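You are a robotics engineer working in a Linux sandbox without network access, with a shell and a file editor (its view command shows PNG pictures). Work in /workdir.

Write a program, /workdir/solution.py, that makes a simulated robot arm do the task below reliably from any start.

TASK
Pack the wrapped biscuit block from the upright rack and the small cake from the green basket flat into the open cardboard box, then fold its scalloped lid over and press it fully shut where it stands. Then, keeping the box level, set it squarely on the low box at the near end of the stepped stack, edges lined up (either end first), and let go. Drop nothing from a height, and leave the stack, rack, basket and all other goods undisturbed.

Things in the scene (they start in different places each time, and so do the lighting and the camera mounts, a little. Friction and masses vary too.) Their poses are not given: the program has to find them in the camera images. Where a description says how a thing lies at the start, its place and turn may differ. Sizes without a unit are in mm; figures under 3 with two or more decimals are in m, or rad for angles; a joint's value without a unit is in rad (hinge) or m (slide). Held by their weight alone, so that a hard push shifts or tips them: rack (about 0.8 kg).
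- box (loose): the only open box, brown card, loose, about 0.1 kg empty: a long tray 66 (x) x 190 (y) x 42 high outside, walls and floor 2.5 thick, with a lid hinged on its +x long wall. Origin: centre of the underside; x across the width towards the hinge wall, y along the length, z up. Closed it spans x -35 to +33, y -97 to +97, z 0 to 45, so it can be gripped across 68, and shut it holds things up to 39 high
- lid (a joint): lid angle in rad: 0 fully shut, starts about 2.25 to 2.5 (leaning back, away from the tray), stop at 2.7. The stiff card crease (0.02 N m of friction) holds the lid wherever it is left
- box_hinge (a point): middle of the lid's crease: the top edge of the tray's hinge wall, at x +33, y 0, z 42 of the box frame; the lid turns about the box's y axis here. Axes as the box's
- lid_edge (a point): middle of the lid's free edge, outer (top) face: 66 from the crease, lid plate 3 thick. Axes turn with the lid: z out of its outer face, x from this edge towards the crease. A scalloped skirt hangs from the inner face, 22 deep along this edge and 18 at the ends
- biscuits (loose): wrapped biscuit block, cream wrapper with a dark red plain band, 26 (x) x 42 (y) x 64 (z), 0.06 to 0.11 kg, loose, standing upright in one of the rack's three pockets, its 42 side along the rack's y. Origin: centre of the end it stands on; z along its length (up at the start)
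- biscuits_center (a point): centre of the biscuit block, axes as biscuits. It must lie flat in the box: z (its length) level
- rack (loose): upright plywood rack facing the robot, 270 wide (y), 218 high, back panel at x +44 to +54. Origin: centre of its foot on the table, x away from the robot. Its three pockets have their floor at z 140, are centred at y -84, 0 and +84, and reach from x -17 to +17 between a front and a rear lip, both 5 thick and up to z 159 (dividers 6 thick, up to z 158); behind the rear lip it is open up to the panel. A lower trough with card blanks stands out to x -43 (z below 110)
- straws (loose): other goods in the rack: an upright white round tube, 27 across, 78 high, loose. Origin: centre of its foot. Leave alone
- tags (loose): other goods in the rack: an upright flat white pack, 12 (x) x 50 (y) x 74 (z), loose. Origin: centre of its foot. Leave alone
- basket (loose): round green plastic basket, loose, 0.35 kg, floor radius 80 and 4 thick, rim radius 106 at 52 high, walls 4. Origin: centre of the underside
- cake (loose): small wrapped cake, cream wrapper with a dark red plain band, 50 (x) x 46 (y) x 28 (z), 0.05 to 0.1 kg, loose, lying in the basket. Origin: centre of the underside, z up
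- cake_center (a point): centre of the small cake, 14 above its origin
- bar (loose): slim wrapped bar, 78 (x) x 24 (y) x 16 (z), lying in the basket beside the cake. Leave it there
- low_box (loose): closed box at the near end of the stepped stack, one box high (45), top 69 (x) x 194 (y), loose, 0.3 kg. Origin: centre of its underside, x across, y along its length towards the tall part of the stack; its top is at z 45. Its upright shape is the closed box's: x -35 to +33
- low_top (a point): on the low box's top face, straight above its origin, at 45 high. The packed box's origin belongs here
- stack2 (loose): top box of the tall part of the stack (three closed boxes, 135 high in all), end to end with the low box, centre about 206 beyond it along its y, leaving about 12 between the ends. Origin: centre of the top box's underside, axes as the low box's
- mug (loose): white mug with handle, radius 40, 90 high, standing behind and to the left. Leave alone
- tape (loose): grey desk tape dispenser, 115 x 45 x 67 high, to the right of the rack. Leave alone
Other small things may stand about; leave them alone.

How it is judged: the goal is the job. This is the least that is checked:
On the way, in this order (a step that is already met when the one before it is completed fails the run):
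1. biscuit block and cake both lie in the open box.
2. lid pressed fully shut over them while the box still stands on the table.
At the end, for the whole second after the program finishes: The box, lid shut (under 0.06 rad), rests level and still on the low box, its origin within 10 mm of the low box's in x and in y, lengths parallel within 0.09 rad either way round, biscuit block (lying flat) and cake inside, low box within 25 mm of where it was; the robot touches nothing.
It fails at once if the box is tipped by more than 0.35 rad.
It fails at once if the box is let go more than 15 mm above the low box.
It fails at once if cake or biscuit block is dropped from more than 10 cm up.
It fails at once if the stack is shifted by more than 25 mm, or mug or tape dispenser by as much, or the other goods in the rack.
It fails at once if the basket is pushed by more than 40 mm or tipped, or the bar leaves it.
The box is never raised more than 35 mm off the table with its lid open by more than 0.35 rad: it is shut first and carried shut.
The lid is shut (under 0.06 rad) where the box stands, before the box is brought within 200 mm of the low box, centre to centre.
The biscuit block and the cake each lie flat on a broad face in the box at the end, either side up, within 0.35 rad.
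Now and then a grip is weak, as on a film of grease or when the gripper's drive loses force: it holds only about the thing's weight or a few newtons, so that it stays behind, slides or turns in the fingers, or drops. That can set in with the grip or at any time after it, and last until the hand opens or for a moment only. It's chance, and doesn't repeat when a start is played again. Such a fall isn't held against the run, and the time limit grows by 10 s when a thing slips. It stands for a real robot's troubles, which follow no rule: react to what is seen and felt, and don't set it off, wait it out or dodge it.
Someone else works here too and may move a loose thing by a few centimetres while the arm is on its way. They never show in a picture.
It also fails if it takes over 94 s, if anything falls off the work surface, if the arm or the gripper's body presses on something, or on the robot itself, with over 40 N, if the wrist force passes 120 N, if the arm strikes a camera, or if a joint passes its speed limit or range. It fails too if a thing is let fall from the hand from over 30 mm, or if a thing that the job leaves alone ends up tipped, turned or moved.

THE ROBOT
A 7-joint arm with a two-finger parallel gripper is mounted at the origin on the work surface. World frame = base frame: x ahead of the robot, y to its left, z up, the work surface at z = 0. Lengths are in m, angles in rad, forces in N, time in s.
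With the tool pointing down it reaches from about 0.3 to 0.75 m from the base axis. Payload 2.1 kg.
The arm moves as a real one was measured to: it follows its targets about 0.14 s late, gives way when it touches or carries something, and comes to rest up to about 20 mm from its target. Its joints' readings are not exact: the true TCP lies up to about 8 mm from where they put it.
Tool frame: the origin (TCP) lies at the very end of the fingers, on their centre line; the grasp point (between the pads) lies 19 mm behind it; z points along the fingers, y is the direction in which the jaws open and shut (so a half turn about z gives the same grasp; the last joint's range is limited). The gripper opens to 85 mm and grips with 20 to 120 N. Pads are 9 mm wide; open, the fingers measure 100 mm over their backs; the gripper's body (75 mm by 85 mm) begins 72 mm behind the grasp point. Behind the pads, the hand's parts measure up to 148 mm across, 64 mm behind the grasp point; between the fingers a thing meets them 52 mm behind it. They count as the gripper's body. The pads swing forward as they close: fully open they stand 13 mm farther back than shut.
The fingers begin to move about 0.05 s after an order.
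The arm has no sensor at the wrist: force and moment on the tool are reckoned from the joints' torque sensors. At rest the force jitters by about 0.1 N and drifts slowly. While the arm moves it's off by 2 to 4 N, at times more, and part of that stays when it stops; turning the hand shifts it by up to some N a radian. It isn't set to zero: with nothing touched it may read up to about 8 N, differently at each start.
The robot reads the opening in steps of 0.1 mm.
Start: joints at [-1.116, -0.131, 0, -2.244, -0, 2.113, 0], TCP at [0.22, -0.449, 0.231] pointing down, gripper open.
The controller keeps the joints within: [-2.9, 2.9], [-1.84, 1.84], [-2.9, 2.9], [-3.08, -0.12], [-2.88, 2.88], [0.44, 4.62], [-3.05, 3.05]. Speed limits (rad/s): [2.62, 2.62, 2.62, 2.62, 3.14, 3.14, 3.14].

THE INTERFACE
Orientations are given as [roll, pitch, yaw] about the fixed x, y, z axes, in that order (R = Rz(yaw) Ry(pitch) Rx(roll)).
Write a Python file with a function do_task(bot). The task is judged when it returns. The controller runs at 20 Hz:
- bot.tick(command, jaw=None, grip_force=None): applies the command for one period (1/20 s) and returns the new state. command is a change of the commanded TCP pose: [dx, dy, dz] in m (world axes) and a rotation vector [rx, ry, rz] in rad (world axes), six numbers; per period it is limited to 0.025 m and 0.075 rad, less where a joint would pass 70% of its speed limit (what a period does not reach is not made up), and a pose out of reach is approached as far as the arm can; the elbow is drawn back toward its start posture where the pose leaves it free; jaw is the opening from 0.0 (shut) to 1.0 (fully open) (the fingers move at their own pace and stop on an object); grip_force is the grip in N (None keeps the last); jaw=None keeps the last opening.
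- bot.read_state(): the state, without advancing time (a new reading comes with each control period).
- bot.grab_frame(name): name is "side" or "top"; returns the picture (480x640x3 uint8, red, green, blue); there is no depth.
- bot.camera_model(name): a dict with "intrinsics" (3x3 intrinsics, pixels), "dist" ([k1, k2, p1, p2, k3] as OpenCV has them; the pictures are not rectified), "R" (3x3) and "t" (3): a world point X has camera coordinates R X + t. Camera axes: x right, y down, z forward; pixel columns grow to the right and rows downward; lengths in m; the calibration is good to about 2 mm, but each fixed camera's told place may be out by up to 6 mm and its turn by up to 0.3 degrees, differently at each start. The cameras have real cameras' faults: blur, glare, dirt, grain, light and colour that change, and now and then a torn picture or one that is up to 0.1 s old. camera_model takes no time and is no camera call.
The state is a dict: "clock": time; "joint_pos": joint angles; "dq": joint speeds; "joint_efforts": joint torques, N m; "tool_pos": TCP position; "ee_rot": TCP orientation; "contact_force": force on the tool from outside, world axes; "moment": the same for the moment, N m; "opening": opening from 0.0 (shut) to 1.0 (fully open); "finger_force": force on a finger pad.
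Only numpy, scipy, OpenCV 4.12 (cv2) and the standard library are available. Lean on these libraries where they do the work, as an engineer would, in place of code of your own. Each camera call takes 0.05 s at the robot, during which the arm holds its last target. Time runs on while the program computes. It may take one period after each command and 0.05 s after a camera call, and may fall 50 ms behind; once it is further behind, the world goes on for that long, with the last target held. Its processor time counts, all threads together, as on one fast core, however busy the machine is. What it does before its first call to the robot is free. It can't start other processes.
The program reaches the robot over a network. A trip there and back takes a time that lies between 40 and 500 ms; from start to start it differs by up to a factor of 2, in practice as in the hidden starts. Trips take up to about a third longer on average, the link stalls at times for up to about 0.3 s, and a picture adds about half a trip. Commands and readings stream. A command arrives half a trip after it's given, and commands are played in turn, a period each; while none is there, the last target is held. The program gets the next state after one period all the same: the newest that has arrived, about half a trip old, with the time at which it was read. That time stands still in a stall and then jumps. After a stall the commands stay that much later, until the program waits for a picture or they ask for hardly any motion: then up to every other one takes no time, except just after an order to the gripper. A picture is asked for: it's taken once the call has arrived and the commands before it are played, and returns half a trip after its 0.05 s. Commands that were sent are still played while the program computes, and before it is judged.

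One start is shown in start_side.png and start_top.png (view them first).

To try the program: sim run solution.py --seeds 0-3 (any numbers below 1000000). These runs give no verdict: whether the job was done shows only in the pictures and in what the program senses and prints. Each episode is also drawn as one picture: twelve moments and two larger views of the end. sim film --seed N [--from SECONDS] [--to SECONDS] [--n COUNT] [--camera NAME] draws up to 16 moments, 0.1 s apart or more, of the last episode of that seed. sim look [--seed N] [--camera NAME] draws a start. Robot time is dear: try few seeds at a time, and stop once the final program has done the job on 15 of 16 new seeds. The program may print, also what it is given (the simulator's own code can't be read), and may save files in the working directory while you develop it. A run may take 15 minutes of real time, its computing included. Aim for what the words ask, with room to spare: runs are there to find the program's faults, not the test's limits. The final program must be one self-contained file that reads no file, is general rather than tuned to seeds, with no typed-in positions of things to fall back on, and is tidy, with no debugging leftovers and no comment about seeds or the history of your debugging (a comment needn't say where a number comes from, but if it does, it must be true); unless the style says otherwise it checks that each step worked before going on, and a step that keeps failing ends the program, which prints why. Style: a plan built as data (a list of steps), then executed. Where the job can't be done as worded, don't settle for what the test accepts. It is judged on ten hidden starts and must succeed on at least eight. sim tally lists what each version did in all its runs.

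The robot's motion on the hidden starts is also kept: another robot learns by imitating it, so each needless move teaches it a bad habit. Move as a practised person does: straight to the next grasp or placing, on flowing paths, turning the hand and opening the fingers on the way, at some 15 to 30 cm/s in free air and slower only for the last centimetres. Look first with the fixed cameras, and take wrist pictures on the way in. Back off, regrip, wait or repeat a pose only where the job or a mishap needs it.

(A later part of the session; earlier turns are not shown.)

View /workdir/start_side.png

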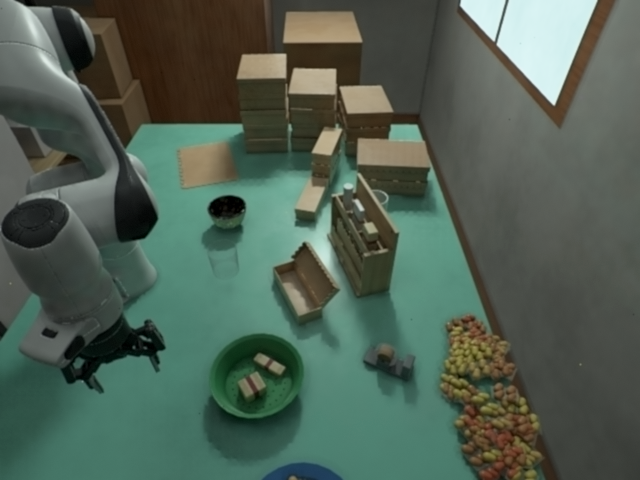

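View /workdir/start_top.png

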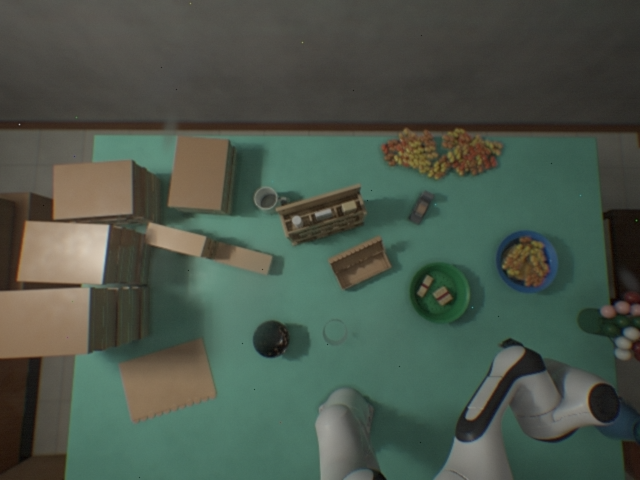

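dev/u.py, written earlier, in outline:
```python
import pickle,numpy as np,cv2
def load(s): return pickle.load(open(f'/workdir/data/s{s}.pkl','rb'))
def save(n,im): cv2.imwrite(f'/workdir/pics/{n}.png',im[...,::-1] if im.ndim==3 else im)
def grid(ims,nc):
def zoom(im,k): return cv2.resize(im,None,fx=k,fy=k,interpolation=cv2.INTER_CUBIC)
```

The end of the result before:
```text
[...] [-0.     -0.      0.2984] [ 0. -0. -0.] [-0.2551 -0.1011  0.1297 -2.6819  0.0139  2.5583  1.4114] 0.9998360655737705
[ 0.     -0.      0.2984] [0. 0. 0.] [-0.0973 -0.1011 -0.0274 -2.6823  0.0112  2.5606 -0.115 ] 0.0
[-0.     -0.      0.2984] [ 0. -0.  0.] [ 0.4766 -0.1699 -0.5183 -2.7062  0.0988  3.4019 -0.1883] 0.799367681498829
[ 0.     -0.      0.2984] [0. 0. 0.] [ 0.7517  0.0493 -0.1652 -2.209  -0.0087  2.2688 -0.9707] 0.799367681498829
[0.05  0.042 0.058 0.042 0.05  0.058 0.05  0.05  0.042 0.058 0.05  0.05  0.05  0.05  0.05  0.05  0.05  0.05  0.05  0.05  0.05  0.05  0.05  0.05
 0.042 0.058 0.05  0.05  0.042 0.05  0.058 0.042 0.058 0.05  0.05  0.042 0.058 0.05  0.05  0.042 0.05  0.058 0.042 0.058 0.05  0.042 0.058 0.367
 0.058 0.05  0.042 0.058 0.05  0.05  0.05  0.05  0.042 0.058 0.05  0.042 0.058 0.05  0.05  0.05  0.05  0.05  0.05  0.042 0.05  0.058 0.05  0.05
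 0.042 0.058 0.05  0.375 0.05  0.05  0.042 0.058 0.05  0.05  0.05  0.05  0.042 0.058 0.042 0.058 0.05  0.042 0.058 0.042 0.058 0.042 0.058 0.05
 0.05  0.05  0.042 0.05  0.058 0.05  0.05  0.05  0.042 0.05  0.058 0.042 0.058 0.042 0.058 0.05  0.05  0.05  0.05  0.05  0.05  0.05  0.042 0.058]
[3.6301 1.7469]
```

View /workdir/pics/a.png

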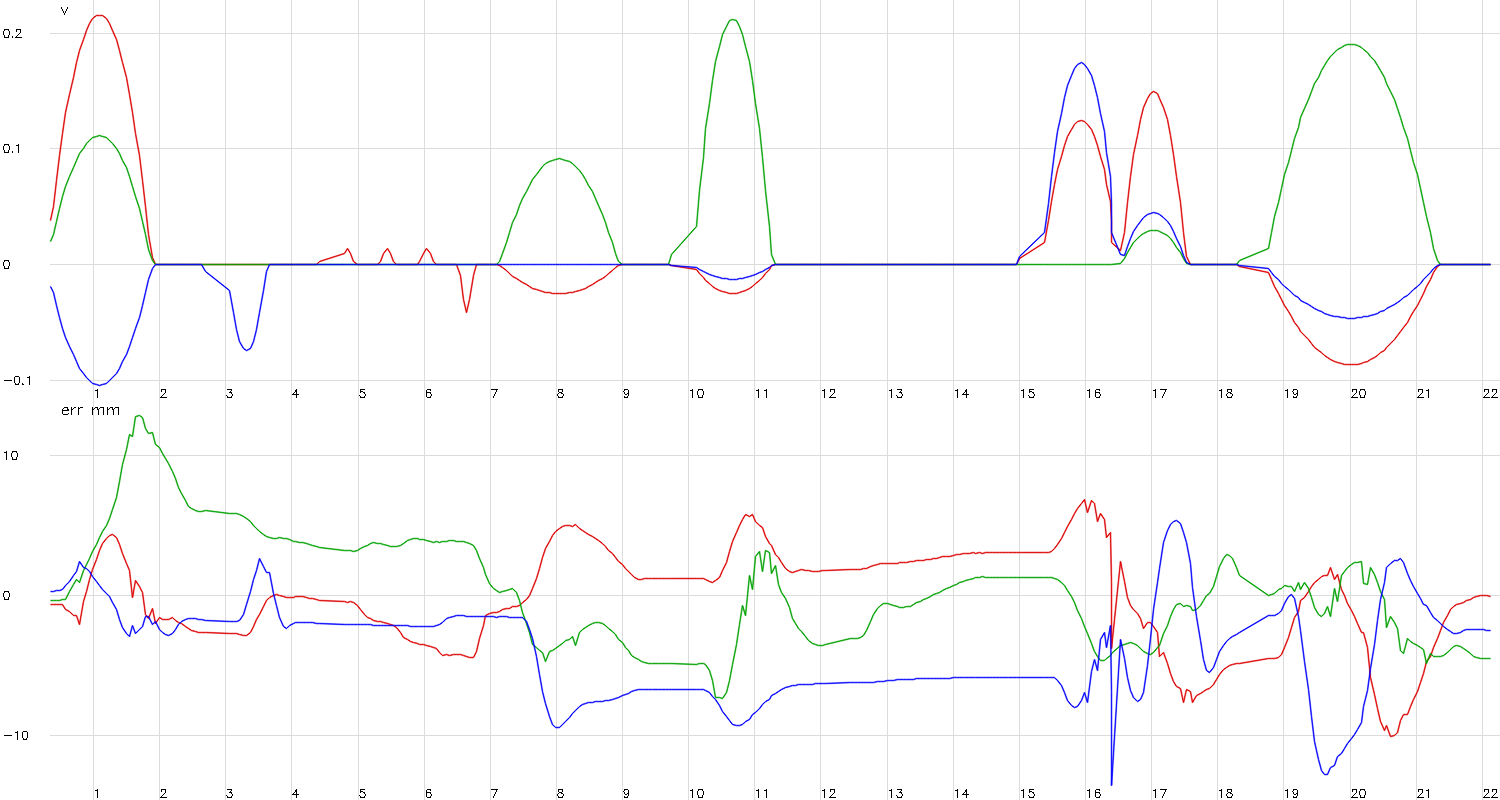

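```bash
cd /workdir/dev; cat > vis.py <<'E'
import itertools

import cv2
import numpy as np
from scipy.spatial.transform import Rotation

cv2.setNumThreads(1)

MM = 1e-3
X, Y, Z = np.eye(3)

# ---------------------------------------------------------------- geometry


def turn(vector):
    return cv2.Rodrigues(np.asarray(vector, float))[0]


def frame(origin=(0, 0, 0), rotation=np.eye(3)):
    T = np.eye(4)
    T[:3, :3], T[:3, 3] = rotation, origin
    return T


def apply(T, points):
    return np.asarray(points) @ T[:3, :3].T + T[:3, 3]


def unit(v):
    return v / np.maximum(np.linalg.norm(v, axis=-1, keepdims=True), 1e-12)


def block(x, y, z, T=np.eye(4)):
    """A cuboid (frame at its centre, half sizes) from its spans in mm in the frame T."""
    spans = np.sort(np.array([x, y, z], float)) * MM
    return T @ frame(spans.mean(1)), np.diff(spans).ravel() / 2


def strut(a, b, width, thickness):
    """A cuboid between two points (y, z) of the tool's jaw plane, in mm."""
    dy, dz = np.subtract(b, a)
    T = frame((0, a[0] * MM, a[1] * MM), turn(X * np.arctan2(-dy, dz)))
    return block((-width / 2, width / 2), (-thickness / 2, thickness / 2), (0, np.hypot(dy, dz)), T)


def disc(radius, z):
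    """A round plate made of eight slats."""
    w = radius * np.tan(np.pi / 16)
    return [block((-radius, radius), (-w, w), z, frame(rotation=turn(Z * k * np.pi / 8))) for k in range(8)]


CORNERS = np.array(list(itertools.product((-1, 1), repeat=3)), float)
EDGES = np.array([(i, j) for i in range(8) for j in range(i) if (i ^ j) in (1, 2, 4)])


class Solid:
    """A union of cuboids in world coordinates."""

    def __init__(self, blocks, T=np.eye(4)):
        frames = T @ np.array([b[0] for b in blocks])
        self.axes, self.centres = frames[:, :3, :3], frames[:, :3, 3]
        self.halves = np.array([b[1] for b in blocks])

    def corners(self):
        return self.centres[:, None] + (CORNERS * self.halves[:, None]) @ self.axes.transpose(0, 2, 1)

    def edge_points(self, spacing):
        """Points along all edges, their directions and the cuboid each belongs to."""
        corners = self.corners()
        start = corners[:, EDGES[:, 0]].reshape(-1, 3)
        span = corners[:, EDGES[:, 1]].reshape(-1, 3) - start
        counts = np.round(np.linalg.norm(span, axis=1) / spacing).astype(int)
        edge = np.repeat(np.arange(len(counts)), counts)
        share = (np.arange(len(edge)) - (np.cumsum(counts) - counts)[edge] + 0.5) / counts[edge]
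        return start[edge] + span[edge] * share[:, None], unit(span[edge]), edge // len(EDGES)

    def cast(self, eye, points):
        """Where the rays from eye through points first hit (1 = at the point), and the face's axis."""
        o = np.einsum("mij,mi->jm", self.axes, eye - self.centres).astype(np.float32)[:, :, None]
        d = self.axes.transpose(2, 0, 1).astype(np.float32) @ (points - eye).T.astype(np.float32)
        inverse = 1 / (d + np.float32(1e-12))
        middle, half = -o * inverse, self.halves.T.astype(np.float32)[:, :, None] * np.abs(inverse)
        near = middle - half
        entry = near.max(0)
        entry[entry > (middle + half).min(0)] = np.inf
        first, rays = entry.argmin(0), np.arange(len(points))
        return entry[first, rays], self.axes[first, :, near[:, first, rays].argmax(0)]

    def distance(self, points):
        """Distance of each point from the solid; negative inside."""
        gap = np.abs((points[None] - self.centres[:, None]) @ self.axes) - self.halves[:, None]
        return (np.linalg.norm(np.maximum(gap, 0), axis=2) + np.minimum(gap.max(2), 0)).min(0)


# ---------------------------------------------------------------- shapes

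HINGE = np.array([33, 0, 42]) * MM
TRAY = [block((-33, 33), (-95, 95), (0, 2.5)),
        block((-33, -30.5), (-95, 95), (0, 42)), block((30.5, 33), (-95, 95), (0, 42)),
        block((-33, 33), (-95, -92.5), (0, 42)), block((-33, 33), (92.5, 95), (0, 42))]


def lid_blocks(angle):
    T = frame(HINGE, turn(Y * angle))
    return [block((-68, 0), (-97, 97), (0, 3), T), block((-68, -66), (-97, 97), (-19, 0), T),
            block((-68, -4), (-97, -95), (-15, 0), T), block((-68, -4), (95, 97), (-15, 0), T)]


SHUT_BOX = [block((-35, 33), (-97, 97), (23, 45)), block((-33, 33), (-95, 95), (0, 23))]
TALL_STACK = [block((-35, 33), (-97, 97), (0, 135))]
STACK_PITCH = 206 * MM
RACK = [block((44, 54), (-135, 135), (0, 218)),
        block((-26, 44), (-135, -127), (0, 165)), block((-26, 44), (127, 135), (0, 165)),
        block((-22, -17), (-127, 127), (135, 159)), block((17, 22), (-127, 127), (135, 159)),
        block((-22, 44), (-127, 127), (0, 140)), block((-43, 44), (-135, 135), (0, 20))]


def hand_blocks(gap):
    """The gripper in the tool frame with its jaws `gap` apart: a parallel four-bar on each side."""
    swing = np.arcsin((gap / MM / 2 - 5.5) / 57.5)
    lean = np.arcsin(37 / 57.5) - swing
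    ky, kz = 13.2 + 57.5 * np.sin(swing), -101.6 + 57.5 * np.cos(swing)
    crank = (30.6 + 31.7 * np.cos(lean - 0.12), -107.6 + 31.7 * np.sin(lean - 0.12))
    heel = (ky + 18 * np.cos(0) , kz - 6.5)
    pad, tip = gap / MM / 2, kz + 44.4
    blocks = [block((-30, 30), (-38, 38), (-135, -91))]
    blocks += [block((-37, 37), (-15.3, 15.3), (-191, -130), frame(rotation=turn(Z * k * np.pi / 4))) for k in range(4)]
    for s in (-1, 1):
        blocks += [block((-4.5, 4.5), (s * pad, s * (pad + 7.5)), (tip - 38, tip)),
                   strut((s * (pad + 9), tip - 20), (s * (pad + 9), kz), 14, 8),
                   strut((s * (ky - 5), kz + 2), (s * (heel[0] + 4), heel[1] - 1), 27, 12),
                   strut((s * heel[0], heel[1]), (s * crank[0], crank[1] - 4), 27, 11),
                   strut((s * 13.2, -101.6), (s * ky, kz), 37, 11),
                   strut((s * 30.6, -107.6), (s * crank[0], crank[1]), 22, 11)]
    return blocks


LINKS = [(0, 0.333, 0), (0, 0, -1), (0, 0.316, 1), (0.0825, 0, 1), (-0.0825, 0.384, -1), (0, 0, 1), (0.088, 0, 1)]


def link_frames(joints):
    frames, T = [], np.eye(4)
    for (a, d, quarter), q in zip(LINKS, joints):
        T = T @ frame(X * a, turn(X * quarter * np.pi / 2)) @ frame(Z * d, turn(Z * q))
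        frames.append(T)
    return np.array(frames)


# (link, from, to, radius): capsules that cover the arm down to the gripper's flange
ARM_COVER = [(0, (0, 0, -0.3), (0, 0, 0), 0.09), (1, (0, 0, -0.07), (0, 0, 0.07), 0.08),
             (2, (0, 0, -0.316), (0, 0, -0.05), 0.08), (3, (0, 0, -0.06), (0, 0, 0.06), 0.08),
             (2, (0, 0, -0.07), (0.0825, 0.03, 0), 0.075), (3, (0, 0, 0.03), (-0.0825, 0.08, 0), 0.075),
             (4, (0, 0, -0.3), (0, 0.03, -0.19), 0.068), (4, (0, 0.06, -0.2), (0, 0.09, -0.02), 0.045),
             (5, (0, 0, -0.075), (0, 0, 0.01), 0.06), (5, (0, 0, 0), (0.088, 0, 0), 0.056),
             (6, (0, 0, -0.045), (0, 0, 0.07), 0.053), (6, (0.025, 0.06, 0.08), (0.06, 0.025, 0.08), 0.03),
             (6, (0.045, 0.075, 0.083), (0.075, 0.045, 0.083), 0.02)]


class Thing:
    """Something to be found in the pictures. Its pose is (x, y, yaw) on a support at height z."""

    def __init__(self, blocks, pose=(0, 0, 0), z=0.0, warmth=1, spacing=9 * MM):
        self.blocks, self.pose, self.z = blocks, np.array(pose, float), z
        self.warmth, self.spacing = warmth, spacing

    @property
    def frame(self):
        return frame((*self.pose[:2], self.z), turn(Z * self.pose[2]))

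    def solid(self):
        return Solid(self.blocks, self.frame)

    def motions(self, points, part):
        """How points on the thing move with each number of its pose: (points, numbers, 3)."""
        swing = np.cross(Z, points - self.frame[:3, 3])
        return np.stack([np.broadcast_to(X, swing.shape), np.broadcast_to(Y, swing.shape), swing], 1)

    @property
    def looseness(self):
        return np.array([0.02, 0.02, 0.3, 0.3])[:len(self.pose)]


class Box(Thing):
    """The box to be packed; the fourth number of its pose is the lid angle."""

    def __init__(self, pose):
        super().__init__(None, pose)

    def solid(self):
        return Solid(TRAY + lid_blocks(self.pose[3]), self.frame)

    def motions(self, points, part):
        T = self.frame
        lid = np.cross(T[:3, 1], points - apply(T, HINGE)) * (part >= len(TRAY))[:, None]
        return np.concatenate([super().motions(points, part), lid[:, None]], 1)


# ---------------------------------------------------------------- pictures

FRINGES = {"top": (0.002, 0.0, -0.0023), "side": (0.0, 0.0, 0.0)}


class Camera:
    def __init__(self, name, model):
        self.name = name
        self.K, self.dist = np.array(model["intrinsics"]), np.array(model["dist"])
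        self.R = np.array(model["R"])
        self.eye = -self.R.T @ np.array(model["t"])
        self.corrected = np.zeros(6)

    def correct(self, step):
        self.eye, self.R = self.eye + step[:3], self.R @ turn(-step[3:])
        self.corrected += step

    def project(self, points):
        c = (points - self.eye).astype(np.float32) @ self.R.T.astype(np.float32)
        x, y = c[..., 0] / c[..., 2], c[..., 1] / c[..., 2]
        k1, k2, p1, p2, k3 = map(float, self.dist)
        r2 = x * x + y * y
        radial = 1 + r2 * (k1 + r2 * (k2 + r2 * k3))
        u = x * radial + 2 * p1 * x * y + p2 * (r2 + 2 * x * x)
        v = y * radial + 2 * p2 * x * y + p1 * (r2 + 2 * y * y)
        fx, fy, cx, cy = map(float, self.K[[0, 1, 0, 1], [0, 1, 2, 2]])
        return np.stack([fx * u + cx, fy * v + cy], -1)

    def pixel_size(self, points):
        return np.linalg.norm(points - self.eye, axis=-1) / self.K[0, 0]


def lookup(image, pixels):
    flat = np.ascontiguousarray(pixels, np.float32).reshape(-1, pixels.shape[-2], 2)
    return cv2.remap(image, flat, None, cv2.INTER_LINEAR).reshape(pixels.shape[:-1] + image.shape[2:])


def slopes(image, blur):
    """Gradients (d/du of every channel, then d/dv), per pixel."""
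    image = cv2.GaussianBlur(image, (0, 0), blur)
    return cv2.merge([cv2.Sobel(image, -1, du, dv, ksize=1, scale=0.5) for du, dv in ((1, 0), (0, 1))])


class View:
    """One picture, prepared for matching edges."""

    def __init__(self, camera, picture):
        self.camera = camera
        h, w = picture.shape[:2]
        channels = list(cv2.split(picture.astype(np.float32) + 8))
        for i, spread in enumerate(FRINGES[camera.name]):
            if spread:
                M = cv2.getRotationMatrix2D(((w - 1) / 2, (h - 1) / 2), 0, 1 / (1 + spread))
                channels[i] = cv2.warpAffine(channels[i], M, (w, h), borderMode=cv2.BORDER_REPLICATE)
        r, g, b = channels
        light = (r + g + g + b) / 4
        self.warm, self.yellow = cv2.log(r / g), cv2.log(g / b)
        self.light = light
        self.coarse = slopes(cv2.merge([cv2.log(light), self.warm]), 1.5)
        self.fine = slopes(cv2.merge([light, r - g]), 0.6)
        self.level = cv2.blur(light, (7, 7))
        self.clear = np.ones((h, w), np.float32)

    def hide_arm(self, links):
        for link, a, b, radius in ARM_COVER:
            ends = apply(links[link], np.array([a, b]))
            radii = radius / self.camera.pixel_size(ends) * 1.08
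            ring = np.exp(1j * np.linspace(0, 2 * np.pi, 16, endpoint=False)).view(float).reshape(-1, 2)
            self.hide((self.camera.project(ends)[:, None] + radii[:, None, None] * ring).reshape(-1, 2))

    def hide_solid(self, solid):
        for pixels in self.camera.project(solid.corners()):
            self.hide(pixels, 3)

    def hide(self, pixels, margin=1):
        hull = cv2.convexHull(np.round(pixels).astype(np.int32))
        cv2.fillConvexPoly(self.clear, hull, 0)
        cv2.polylines(self.clear, [hull], True, 0, margin)


class Outline:
    """The edges of a thing that a view shows: where they are and what lies on either side."""

    def __init__(self, thing, view, others=(), thin=1):
        camera, solid = view.camera, thing.solid()
        points, along, part = solid.edge_points(thing.spacing * thin)
        slack = 0.4 * MM / np.linalg.norm(points - camera.eye, axis=1)
        seen = solid.cast(camera.eye, points)[0] > 1 - slack
        points, along, part, slack = points[seen], along[seen], part[seen], slack[seen]
        across = unit(np.cross(points - camera.eye, along)) * camera.pixel_size(points)[:, None]
        n = len(points)
        probes = np.concatenate([points + 0.3 * across, points - 0.3 * across, points + 1.5 * across, points - 1.5 * across])
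        depth, face = solid.cast(camera.eye, probes)
        depth, face = np.minimum(depth, 9).reshape(4, n), face.reshape(4, n, 3)
        rim = (depth[2] == 9) != (depth[3] == 9)
        rim &= (depth[0] == 9) != (depth[1] == 9)
        crease = (np.abs((face[0] * face[1]).sum(1)) < 0.8) | (np.abs(depth[0] - depth[1]) > 20 * slack)
        keep = rim | (crease & (thing.warmth > 0))
        across *= np.where(depth[2] == 9, -1, 1)[:, None]
        backed = np.zeros(n, bool)
        for other in others:
            hit = other.cast(camera.eye, np.concatenate([points, points - 1.5 * across]))[0]
            keep &= hit[:n] > 1 - slack
            backed |= np.isfinite(hit[n:])
        self.view, self.thing = view, thing
        self.points, self.along, self.across, self.part = points[keep], along[keep], across[keep], part[keep]
        self.rim = (rim & ~backed)[keep]

    def projected(self, points, along, across):
        """Pixels, their inward unit normals, and pixels moved per step of `across`."""
        here, ahead, inward = self.view.camera.project(np.stack([points, points + along * MM, points + across]))
        normal = unit((ahead - here)[:, ::-1] * np.float32([1, -1]))
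        gain = ((inward - here) * normal).sum(1)
        return here, normal * np.sign(gain)[:, None], np.abs(gain)

    def support(self, shifts, yaw=0.0):
        """Edge evidence (sum, count) for the thing turned by yaw and moved by each of the shifts."""
        R, centre = turn(Z * yaw), self.thing.frame[:3, 3]
        points = (self.points - centre) @ R.T + centre
        normal = self.projected(points, self.along @ R.T, self.across @ R.T)[1]
        pixels = self.view.camera.project(points + shifts[:, None])
        g, clear = lookup(self.view.coarse, pixels), lookup(self.view.clear, pixels)
        light = g[..., 0] * normal[:, 0] + g[..., 2] * normal[:, 1]
        warm = g[..., 1] * normal[:, 0] + g[..., 3] * normal[:, 1]
        if self.thing.warmth:
            plain = np.tanh(np.abs(light) * 14)
            evidence = np.where(self.rim, 0.75 * np.tanh(warm * (20 * self.thing.warmth)) + 0.25 * plain, 0.4 * plain)
        else:
            evidence = np.tanh(light * -5)
        return (evidence * clear).sum(1), clear @ np.where(self.rim, 1, 0.4)

    def measure(self, reach):
        """For each point: how far inward the picture's edge lies (pixels), its weight, and the
        pixels that it moves per metre along each world axis."""
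        pixels, normal, gain = self.projected(self.points, self.along, self.across)
        offsets = np.arange(-reach, reach + 0.1, 0.5)
        g = lookup(self.view.fine, pixels + offsets[:, None, None] * normal) / lookup(self.view.level, pixels)[:, None]
        light = g[..., 0] * normal[:, 0] + g[..., 2] * normal[:, 1]
        warm = g[..., 1] * normal[:, 0] + g[..., 3] * normal[:, 1]
        if self.thing.warmth:
            strength = np.hypot(light, 2.5 * np.where(self.rim, np.maximum(warm * self.thing.warmth, 0), warm))
        else:
            strength = np.maximum(-light, 0)
        before, middle, after = strength[:-2], strength[1:-1], strength[2:]
        peaks = np.where((middle >= before) & (middle > after), middle, 0)
        peaks = peaks * np.exp(-0.5 * (offsets[1:-1, None] / (0.6 * reach)) ** 2)
        at = peaks.argmax(0), np.arange(len(pixels))
        bend = np.maximum(2 * middle[at] - before[at] - after[at], 1e-9)
        offset = offsets[1:-1][at[0]] + np.clip(0.25 * (after[at] - before[at]) / bend, -0.5, 0.5)
        weight = np.tanh(peaks[at] * 10) ** 2 * (lookup(self.view.clear, pixels) > 0.99)
        return offset, weight, self.across * (gain / (self.across ** 2).sum(1))[:, None]


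def lattice(radius, step):
    ticks = np.arange(-round(radius / step), round(radius / step) + 1) * step
    shifts = np.stack(np.meshgrid(ticks, ticks, [0.0]), -1).reshape(-1, 3)
    return shifts[np.linalg.norm(shifts, axis=1) <= radius * 1.01]


def search(thing, views, shifts, yaws, others=(), thin=2):
    """Move the thing by the shift and yaw that the pictures support best; returns that support."""
    outlines = [Outline(thing, view, others, thin) for view in views]
    outlines = [o for o in outlines if len(o.points)]
    size = sum(len(o.points) for o in outlines)
    scores = []
    for yaw in yaws:
        evidence, count = np.sum([o.support(shifts, yaw) for o in outlines], 0)
        scores.append(evidence / (count + 0.1 * size))
    i, j = np.unravel_index(np.argmax(scores), (len(yaws), len(shifts)))
    thing.pose[:3] += (*shifts[j, :2], yaws[i])
    return scores[i][j]


PIXEL_NOISE = 1.5


def robust_step(J, offset, weight, prior, pull):
    """Gauss-Newton step that discounts stray edges, and the information behind it."""
    step = np.zeros(J.shape[1])
    for scale in (2.0, 1.0, 0.7, 0.5):
        w = weight / (1 + ((offset - J @ step) / scale) ** 2) / PIXEL_NOISE ** 2
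        information = J.T @ (J * w[:, None]) + prior
        step = np.linalg.solve(information, J.T @ (w * offset) + prior @ pull)
    return step, information


CAMERA_DOUBT = np.array([3 * MM] * 3 + [0.0025] * 3)


def refine(things, views, others=(), calibrate=False, reaches=(3, 2)):
    """Fit the things (and, if asked, the cameras' mounts) to the edges in the views."""
    starts = np.cumsum([0] + [len(t.pose) for t in things])
    doubt = np.concatenate([t.looseness for t in things] + [CAMERA_DOUBT] * (len(views) * calibrate))
    for reach in reaches:
        rows = []
        solids = [t.solid() for t in things]
        for (i, thing), (k, view) in itertools.product(enumerate(things), enumerate(views)):
            outline = Outline(thing, view, [s for s, t in zip(solids, things) if t is not thing and t.warmth >= 0] + list(others))
            if not len(outline.points):
                continue
            offset, weight, g = outline.measure(reach)
            J = np.zeros((len(g), len(doubt)))
            J[:, starts[i]:starts[i + 1]] = np.einsum("nkj,nj->nk", thing.motions(outline.points, outline.part), g)
            if calibrate:
                J[:, starts[-1] + 6 * k:][:, :6] = -np.c_[g, np.cross(outline.points - view.camera.eye, g)]
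            rows.append((J, offset, weight))
        pull = np.concatenate([np.zeros(starts[-1])] + [-v.camera.corrected for v in views if calibrate])
        step, information = robust_step(*map(np.concatenate, zip(*rows)), np.diag(doubt ** -2.0), pull)
        for i, thing in enumerate(things):
            thing.pose += step[starts[i]:starts[i + 1]]
        for k, view in enumerate(views if calibrate else ()):
            view.camera.correct(step[starts[-1] + 6 * k:][:6])
    return information
E
cat >> u.py <<'E'
def overlay(pic,view,things,k=5,pad=12,others=(),size=None,allothers=True,centre=None):
    import sys; V=sys.modules[type(view).__module__]
    os_=[V.Outline(t,view,[o.solid() for o in things if o is not t and o.warmth>=0]+list(others)) for t in things]
    px=[view.camera.project(o.points) for o in os_]; a=np.concatenate(px)
    x0,y0=(a.min(0)-pad).astype(int); x1,y1=(a.max(0)+pad).astype(int)
    if size:
        cx,cy=((x0+x1)//2,(y0+y1)//2) if centre is None else view.camera.project(np.array(centre)).astype(int)
        x0,y0=cx-size[0]//2,cy-size[1]//2; x1,y1=x0+size[0],y0+size[1]
    im=cv2.copyMakeBorder(pic,200,200,200,200,0)[y0+200:y1+200,x0+200:x1+200]
    im=np.clip(im*(200/max(np.percentile(im,95),50)),0,255).astype(np.uint8); im=zoom(im,k)
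    for o,p in zip(os_,px):
        if not len(p): continue
        cl=V.lookup(view.clear,p)
        for q,r,c in zip(p,o.rim,cl):
            cv2.circle(im,tuple(np.round(((q-[x0,y0]+.5)*k-.5)*16).astype(int)),18,((255,0,0) if r else (0,0,255)) if c>.99 else (255,255,0),-1,cv2.LINE_AA,4)
    return im
E
cat > t1.py <<'E'
from u import *; from vis import *; import time,sys
np.set_printoptions(precision=4,suppress=True,linewidth=170)
def discover(thing,views,yaws,others=(),at=None):
    top=views[1]
    g=lattice(.85,.012); g=g[(np.linalg.norm(g,axis=1)>.3)&(g[:,0]>.25)]
    T=thing.solid(); h=T.corners()[...,2].max()
    px=top.camera.project(g+Z*h*.8)
    w=lookup(top.warm,px[None])[0]; m=np.median(w)
    g=g[(w-m)*thing.warmth>.12] if at is None else at(g,w-m)
    thing.pose[:3]=(*top.camera.eye[:2],0)
    s=search(thing,[top],g-[*thing.pose[:2],0],yaws,thin=3)
    s2=search(thing,views,lattice(.016,.004),np.linspace(-.08,.08,5),others)
    return np.array([s,s2,len(g)])
def survey(d):
    cams=[Camera(n,d['cam'][n]) for n in('side','top')]
    t0=time.process_time()
    views=[View(c,d[c.name][0]) for c in cams]
    for v in views: v.hide_arm(link_frames(d['state']['joint_pos']))
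    t1=time.process_time()
    yaws=np.linspace(-.8,.8,15)
    rack=Thing(RACK); sr=discover(rack,views,yaws)
    st=Thing(SHUT_BOX+[(frame(Y*STACK_PITCH)@T,h) for T,h in TALL_STACK]); ss=discover(st,views,yaws)
    box=Box((0,0,0,2.37)); sb=discover(box,views,yaws,[rack.solid()])
    bas=Thing(disc(106,(49,52)),warmth=-1); sk=discover(bas,views,[0],at=lambda g,w:g)
    low=Thing(SHUT_BOX,st.pose); tall=Thing(TALL_STACK,(*apply(st.frame,Y*STACK_PITCH)[:2],st.pose[2]))
    t2=time.process_time()
    things=[rack,box,low,tall,bas]
    refine(things,views,calibrate=True,reaches=(4,3,2))
    t3=time.process_time()
    return things,views,(sr,ss,sb,sk),(t1-t0,t2-t1,t3-t2)
if __name__=='__main__':
  A=[];B=[]
  for s in range(20):
    d=load(s); things,views,sc,tm=survey(d)
    print(s,np.round(np.array(sc)[:,:2].ravel(),2),np.round(tm,2),things[1].pose,np.round(np.r_[views[0].camera.corrected,views[1].camera.corrected]*1e3,1))
    A.append(overlay(d['top'][0],views[1],things,k=1.3,size=(370,230))); B.append(overlay(d['side'][0],views[0],things,k=1.2,size=(300,360)))
  save('a',grid(A,4)); save('b',grid(B,5))
E
export OMP_NUM_THREADS=1 OPENBLAS_NUM_THREADS=1; python3 t1.py
```

View /workdir/pics/a.png

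```text
/workdir/dev/vis.py:334: RuntimeWarning: divide by zero encountered in divide
  g = lookup(self.view.fine, pixels + offsets[:, None, None] * normal) / lookup(self.view.level, pixels)[:, None]
/workdir/dev/vis.py:334: RuntimeWarning: invalid value encountered in divide
  g = lookup(self.view.fine, pixels + offsets[:, None, None] * normal) / lookup(self.view.level, pixels)[:, None]
/workdir/dev/vis.py:72: RuntimeWarning: invalid value encountered in cast
  counts = np.round(np.linalg.norm(span, axis=1) / spacing).astype(int)
Traceback (most recent call last):
  File "/workdir/dev/t1.py", line 34, in <module>
    d=load(s); things,views,sc,tm=survey(d)
                                  ~~~~~~^^^
  File "/workdir/dev/t1.py", line 28, in survey
    refine(things,views,calibrate=True,reaches=(4,3,2))
    ~~~~~~^^^^^^^^^^^^^^^^^^^^^^^^^^^^^^^^^^^^^^^^^^^^^
  File "/workdir/dev/vis.py", line 395, in refine
    outline = Outline(thing, view, [s for s, t in zip(solids, things) if t is not thing and t.warmth >= 0] + list(others))
  File "/workdir/dev/vis.py", line 283, in __init__
    points, along, part = solid.edge_points(thing.spacing * thin)
                          ~~~~~~~~~~~~~~~~~^^^^^^^^^^^^^^^^^^^^^^
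  File "/workdir/dev/vis.py", line 73, in edge_points
    edge = np.repeat(np.arange(len(counts)), counts)
ValueError: repeats may not contain negative values.
```

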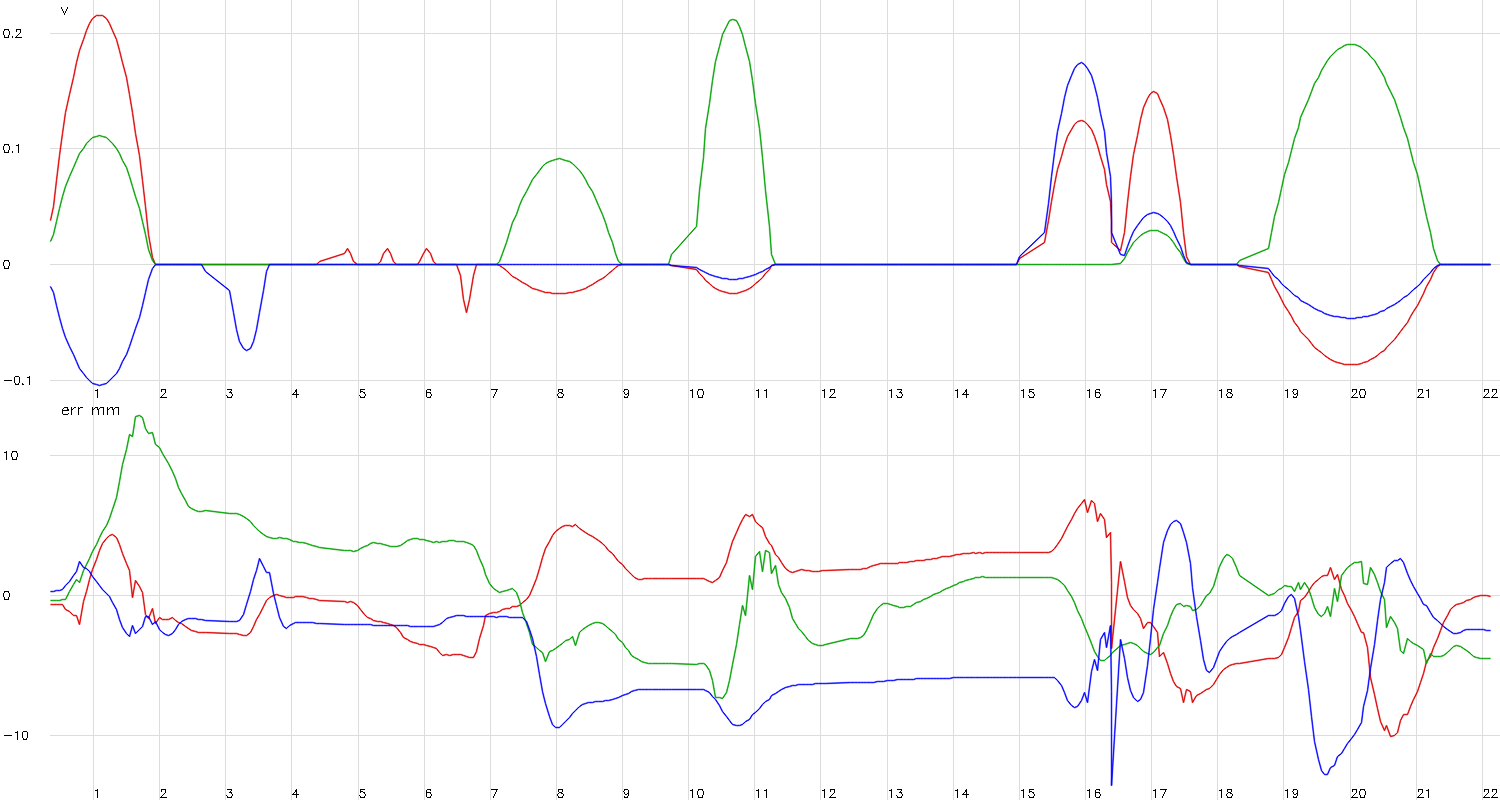

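```bash
cd /workdir/dev; sed -i 's|/ lookup(self.view.level, pixels)\[:, None\]|/ (lookup(self.view.level, pixels)[:, None] + 1)|' vis.py; export OMP_NUM_THREADS=1 OPENBLAS_NUM_THREADS=1; python3 t1.py
```

View /workdir/pics/a.png

```text
0 [0.51 0.51 0.54 0.58 0.55 0.6  0.51 0.56] [0.12 1.29 0.15] [ 0.5158 -0.1257 -0.0942  2.4352] [ 1.4  0.7  1.2  0.1 -1.3 -0.8 -1.4 -0.7 -1.6 -0.2  0.8 -0.1]
1 [0.48 0.52 0.62 0.6  0.49 0.53 0.54 0.4 ] [0.13 1.06 0.15] [0.5443 0.1164 0.2017 2.272 ] [-1.3  2.7  1.6  2.2 -0.1  1.3  1.3 -2.6 -1.2 -2.5 -2.  -0.7]
2 [0.51 0.54 0.66 0.63 0.58 0.62 0.55 0.61] [0.09 1.11 0.19] [ 0.5509 -0.1373 -0.3772  2.3751] [ 0.3 -1.1  1.3 -0.2 -0.3 -0.6 -0.3  1.1 -2.5  0.7 -0.1  0.5]
3 [0.57 0.57 0.46 0.51 0.6  0.62 0.6  0.63] [0.09 1.18 0.16] [ 0.5426 -0.138   0.2084  2.2968] [-0.4 -1.4  1.9  2.4 -1.2  0.9  0.4  1.4 -2.8  1.  -0.4 -0.6]
4 [0.49 0.47 0.62 0.56 0.54 0.56 0.59 0.59] [0.06 1.03 0.17] [0.5443 0.0748 0.13   2.3819] [-0.2  1.2 -1.1 -0.3  0.1 -1.3  0.2 -1.   1.3 -1.4  0.1  1.3]
5 [0.55 0.53 0.61 0.61 0.62 0.59 0.51 0.54] [0.06 1.1  0.15] [ 0.5245  0.0215 -0.1176  2.2531] [ 0.2  0.8 -2.1 -1.3 -0.9 -1.2 -0.2 -0.8  0.1 -1.2 -0.2  1.1]
6 [0.51 0.56 0.59 0.68 0.64 0.66 0.65 0.66] [0.06 1.1  0.19] [ 0.4951 -0.1091 -0.2112  2.4754] [-0.8 -1.4 -0.1 -0.3 -0.   1.5  0.8  1.4 -2.1  1.4 -1.3 -1. ]
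7 [0.55 0.53 0.59 0.59 0.54 0.54 0.55 0.54] [0.07 1.11 0.18] [ 0.4483 -0.1017 -0.0482  2.3106] [ 0.4 -1.1  0.4 -0.3 -1.  -0.7 -0.4  1.  -1.7  1.1 -0.1  0.6]
8 [0.5  0.51 0.55 0.55 0.57 0.58 0.65 0.58] [0.07 0.99 0.14] [ 0.5023  0.012  -0.0136  2.4444] [ 0.3  0.1  3.4  1.5 -0.8  0.1 -0.3 -0.  -1.6 -0.5  0.4 -0.3]
9 [0.53 0.46 0.5  0.54 0.65 0.57 0.59 0.49] [0.06 0.93 0.16] [ 0.534  -0.1552 -0.1178  2.4069] [ 2.6 -0.7  2.5 -0.2 -1.8  1.1 -2.6  0.7 -0.2  1.5  2.1 -2.6]
10 [0.53 0.48 0.6  0.58 0.57 0.51 0.6  0.51] [0.07 1.09 0.15] [ 0.5635 -0.0903 -0.2047  2.3543] [ 0.3 -1.  -2.5 -2.4 -0.9 -1.2 -0.3  1.  -1.1  0.6 -0.2  1.1]
11 [0.49 0.49 0.39 0.43 0.52 0.49 0.35 0.39] [0.07 0.98 0.14] [ 0.5095 -0.0414 -0.0133  2.2774] [-1.4  0.4 -1.8 -1.3  0.   1.   1.4 -0.3 -1.3 -0.6 -1.8 -0.2]
12 [0.58 0.53 0.69 0.59 0.59 0.57 0.55 0.48] [0.07 1.03 0.16] [ 0.5516  0.1132 -0.1314  2.3138] [ 1.3  0.4 -1.1  0.1 -1.3 -3.3 -1.3 -0.4 -0.4 -0.6  1.   2.6]
13 [0.55 0.49 0.64 0.64 0.57 0.57 0.53 0.47] [0.06 1.14 0.18] [ 0.5041 -0.0804 -0.0796  2.2719] [ 2.1  0.8 -0.2 -0.5 -1.7 -0.8 -2.1 -0.8 -1.5 -0.5  1.2 -0.5]
14 [0.5  0.52 0.65 0.65 0.6  0.62 0.53 0.49] [0.06 0.95 0.15] [ 0.5189 -0.1135 -0.2241  2.4099] [ 0.   1.   3.2  2.2 -0.3  0.4 -0.  -1.  -2.7 -0.7 -0.6 -0.4]
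15 [0.54 0.55 0.63 0.67 0.66 0.66 0.58 0.58] [0.08 1.02 0.15] [ 0.4456 -0.1072 -0.3194  2.3945] [ 0.7  0.   1.5  0.6 -0.9  1.2 -0.7  0.  -2.7 -0.6 -0.3 -1.6]
16 [0.53 0.53 0.58 0.6  0.53 0.5  0.59 0.52] [0.06 0.94 0.15] [ 0.4355 -0.0018 -0.2556  2.4085] [-0.9  0.3 -0.1  0.1  0.  -0.6  0.9 -0.3 -1.4 -0.9 -1.5  1.2]
17 [0.53 0.54 0.64 0.66 0.59 0.55 0.53 0.47] [0.07 1.09 0.19] [ 0.4566 -0.0263  0.0108  2.2972] [-1.1  2.   0.6  0.8 -0.2 -0.8  1.1 -1.9 -1.7 -1.6 -1.8  1.4]
18 [0.55 0.46 0.59 0.57 0.63 0.6  0.58 0.57] [0.07 0.98 0.19] [ 0.526   0.036  -0.028   2.4943] [ 0.5  0.2 -2.4 -2.6 -0.6 -0.2 -0.5 -0.2  0.1 -0.5  0.9 -0.1]
19 [0.54 0.54 0.56 0.55 0.55 0.56 0.56 0.56] [0.06 1.04 0.18] [ 0.5122  0.1054 -0.1925  2.3101] [ 0.3  1.2  1.2  0.3 -1.5  0.3 -0.4 -1.2  0.2 -1.  -0.  -0.6]
```

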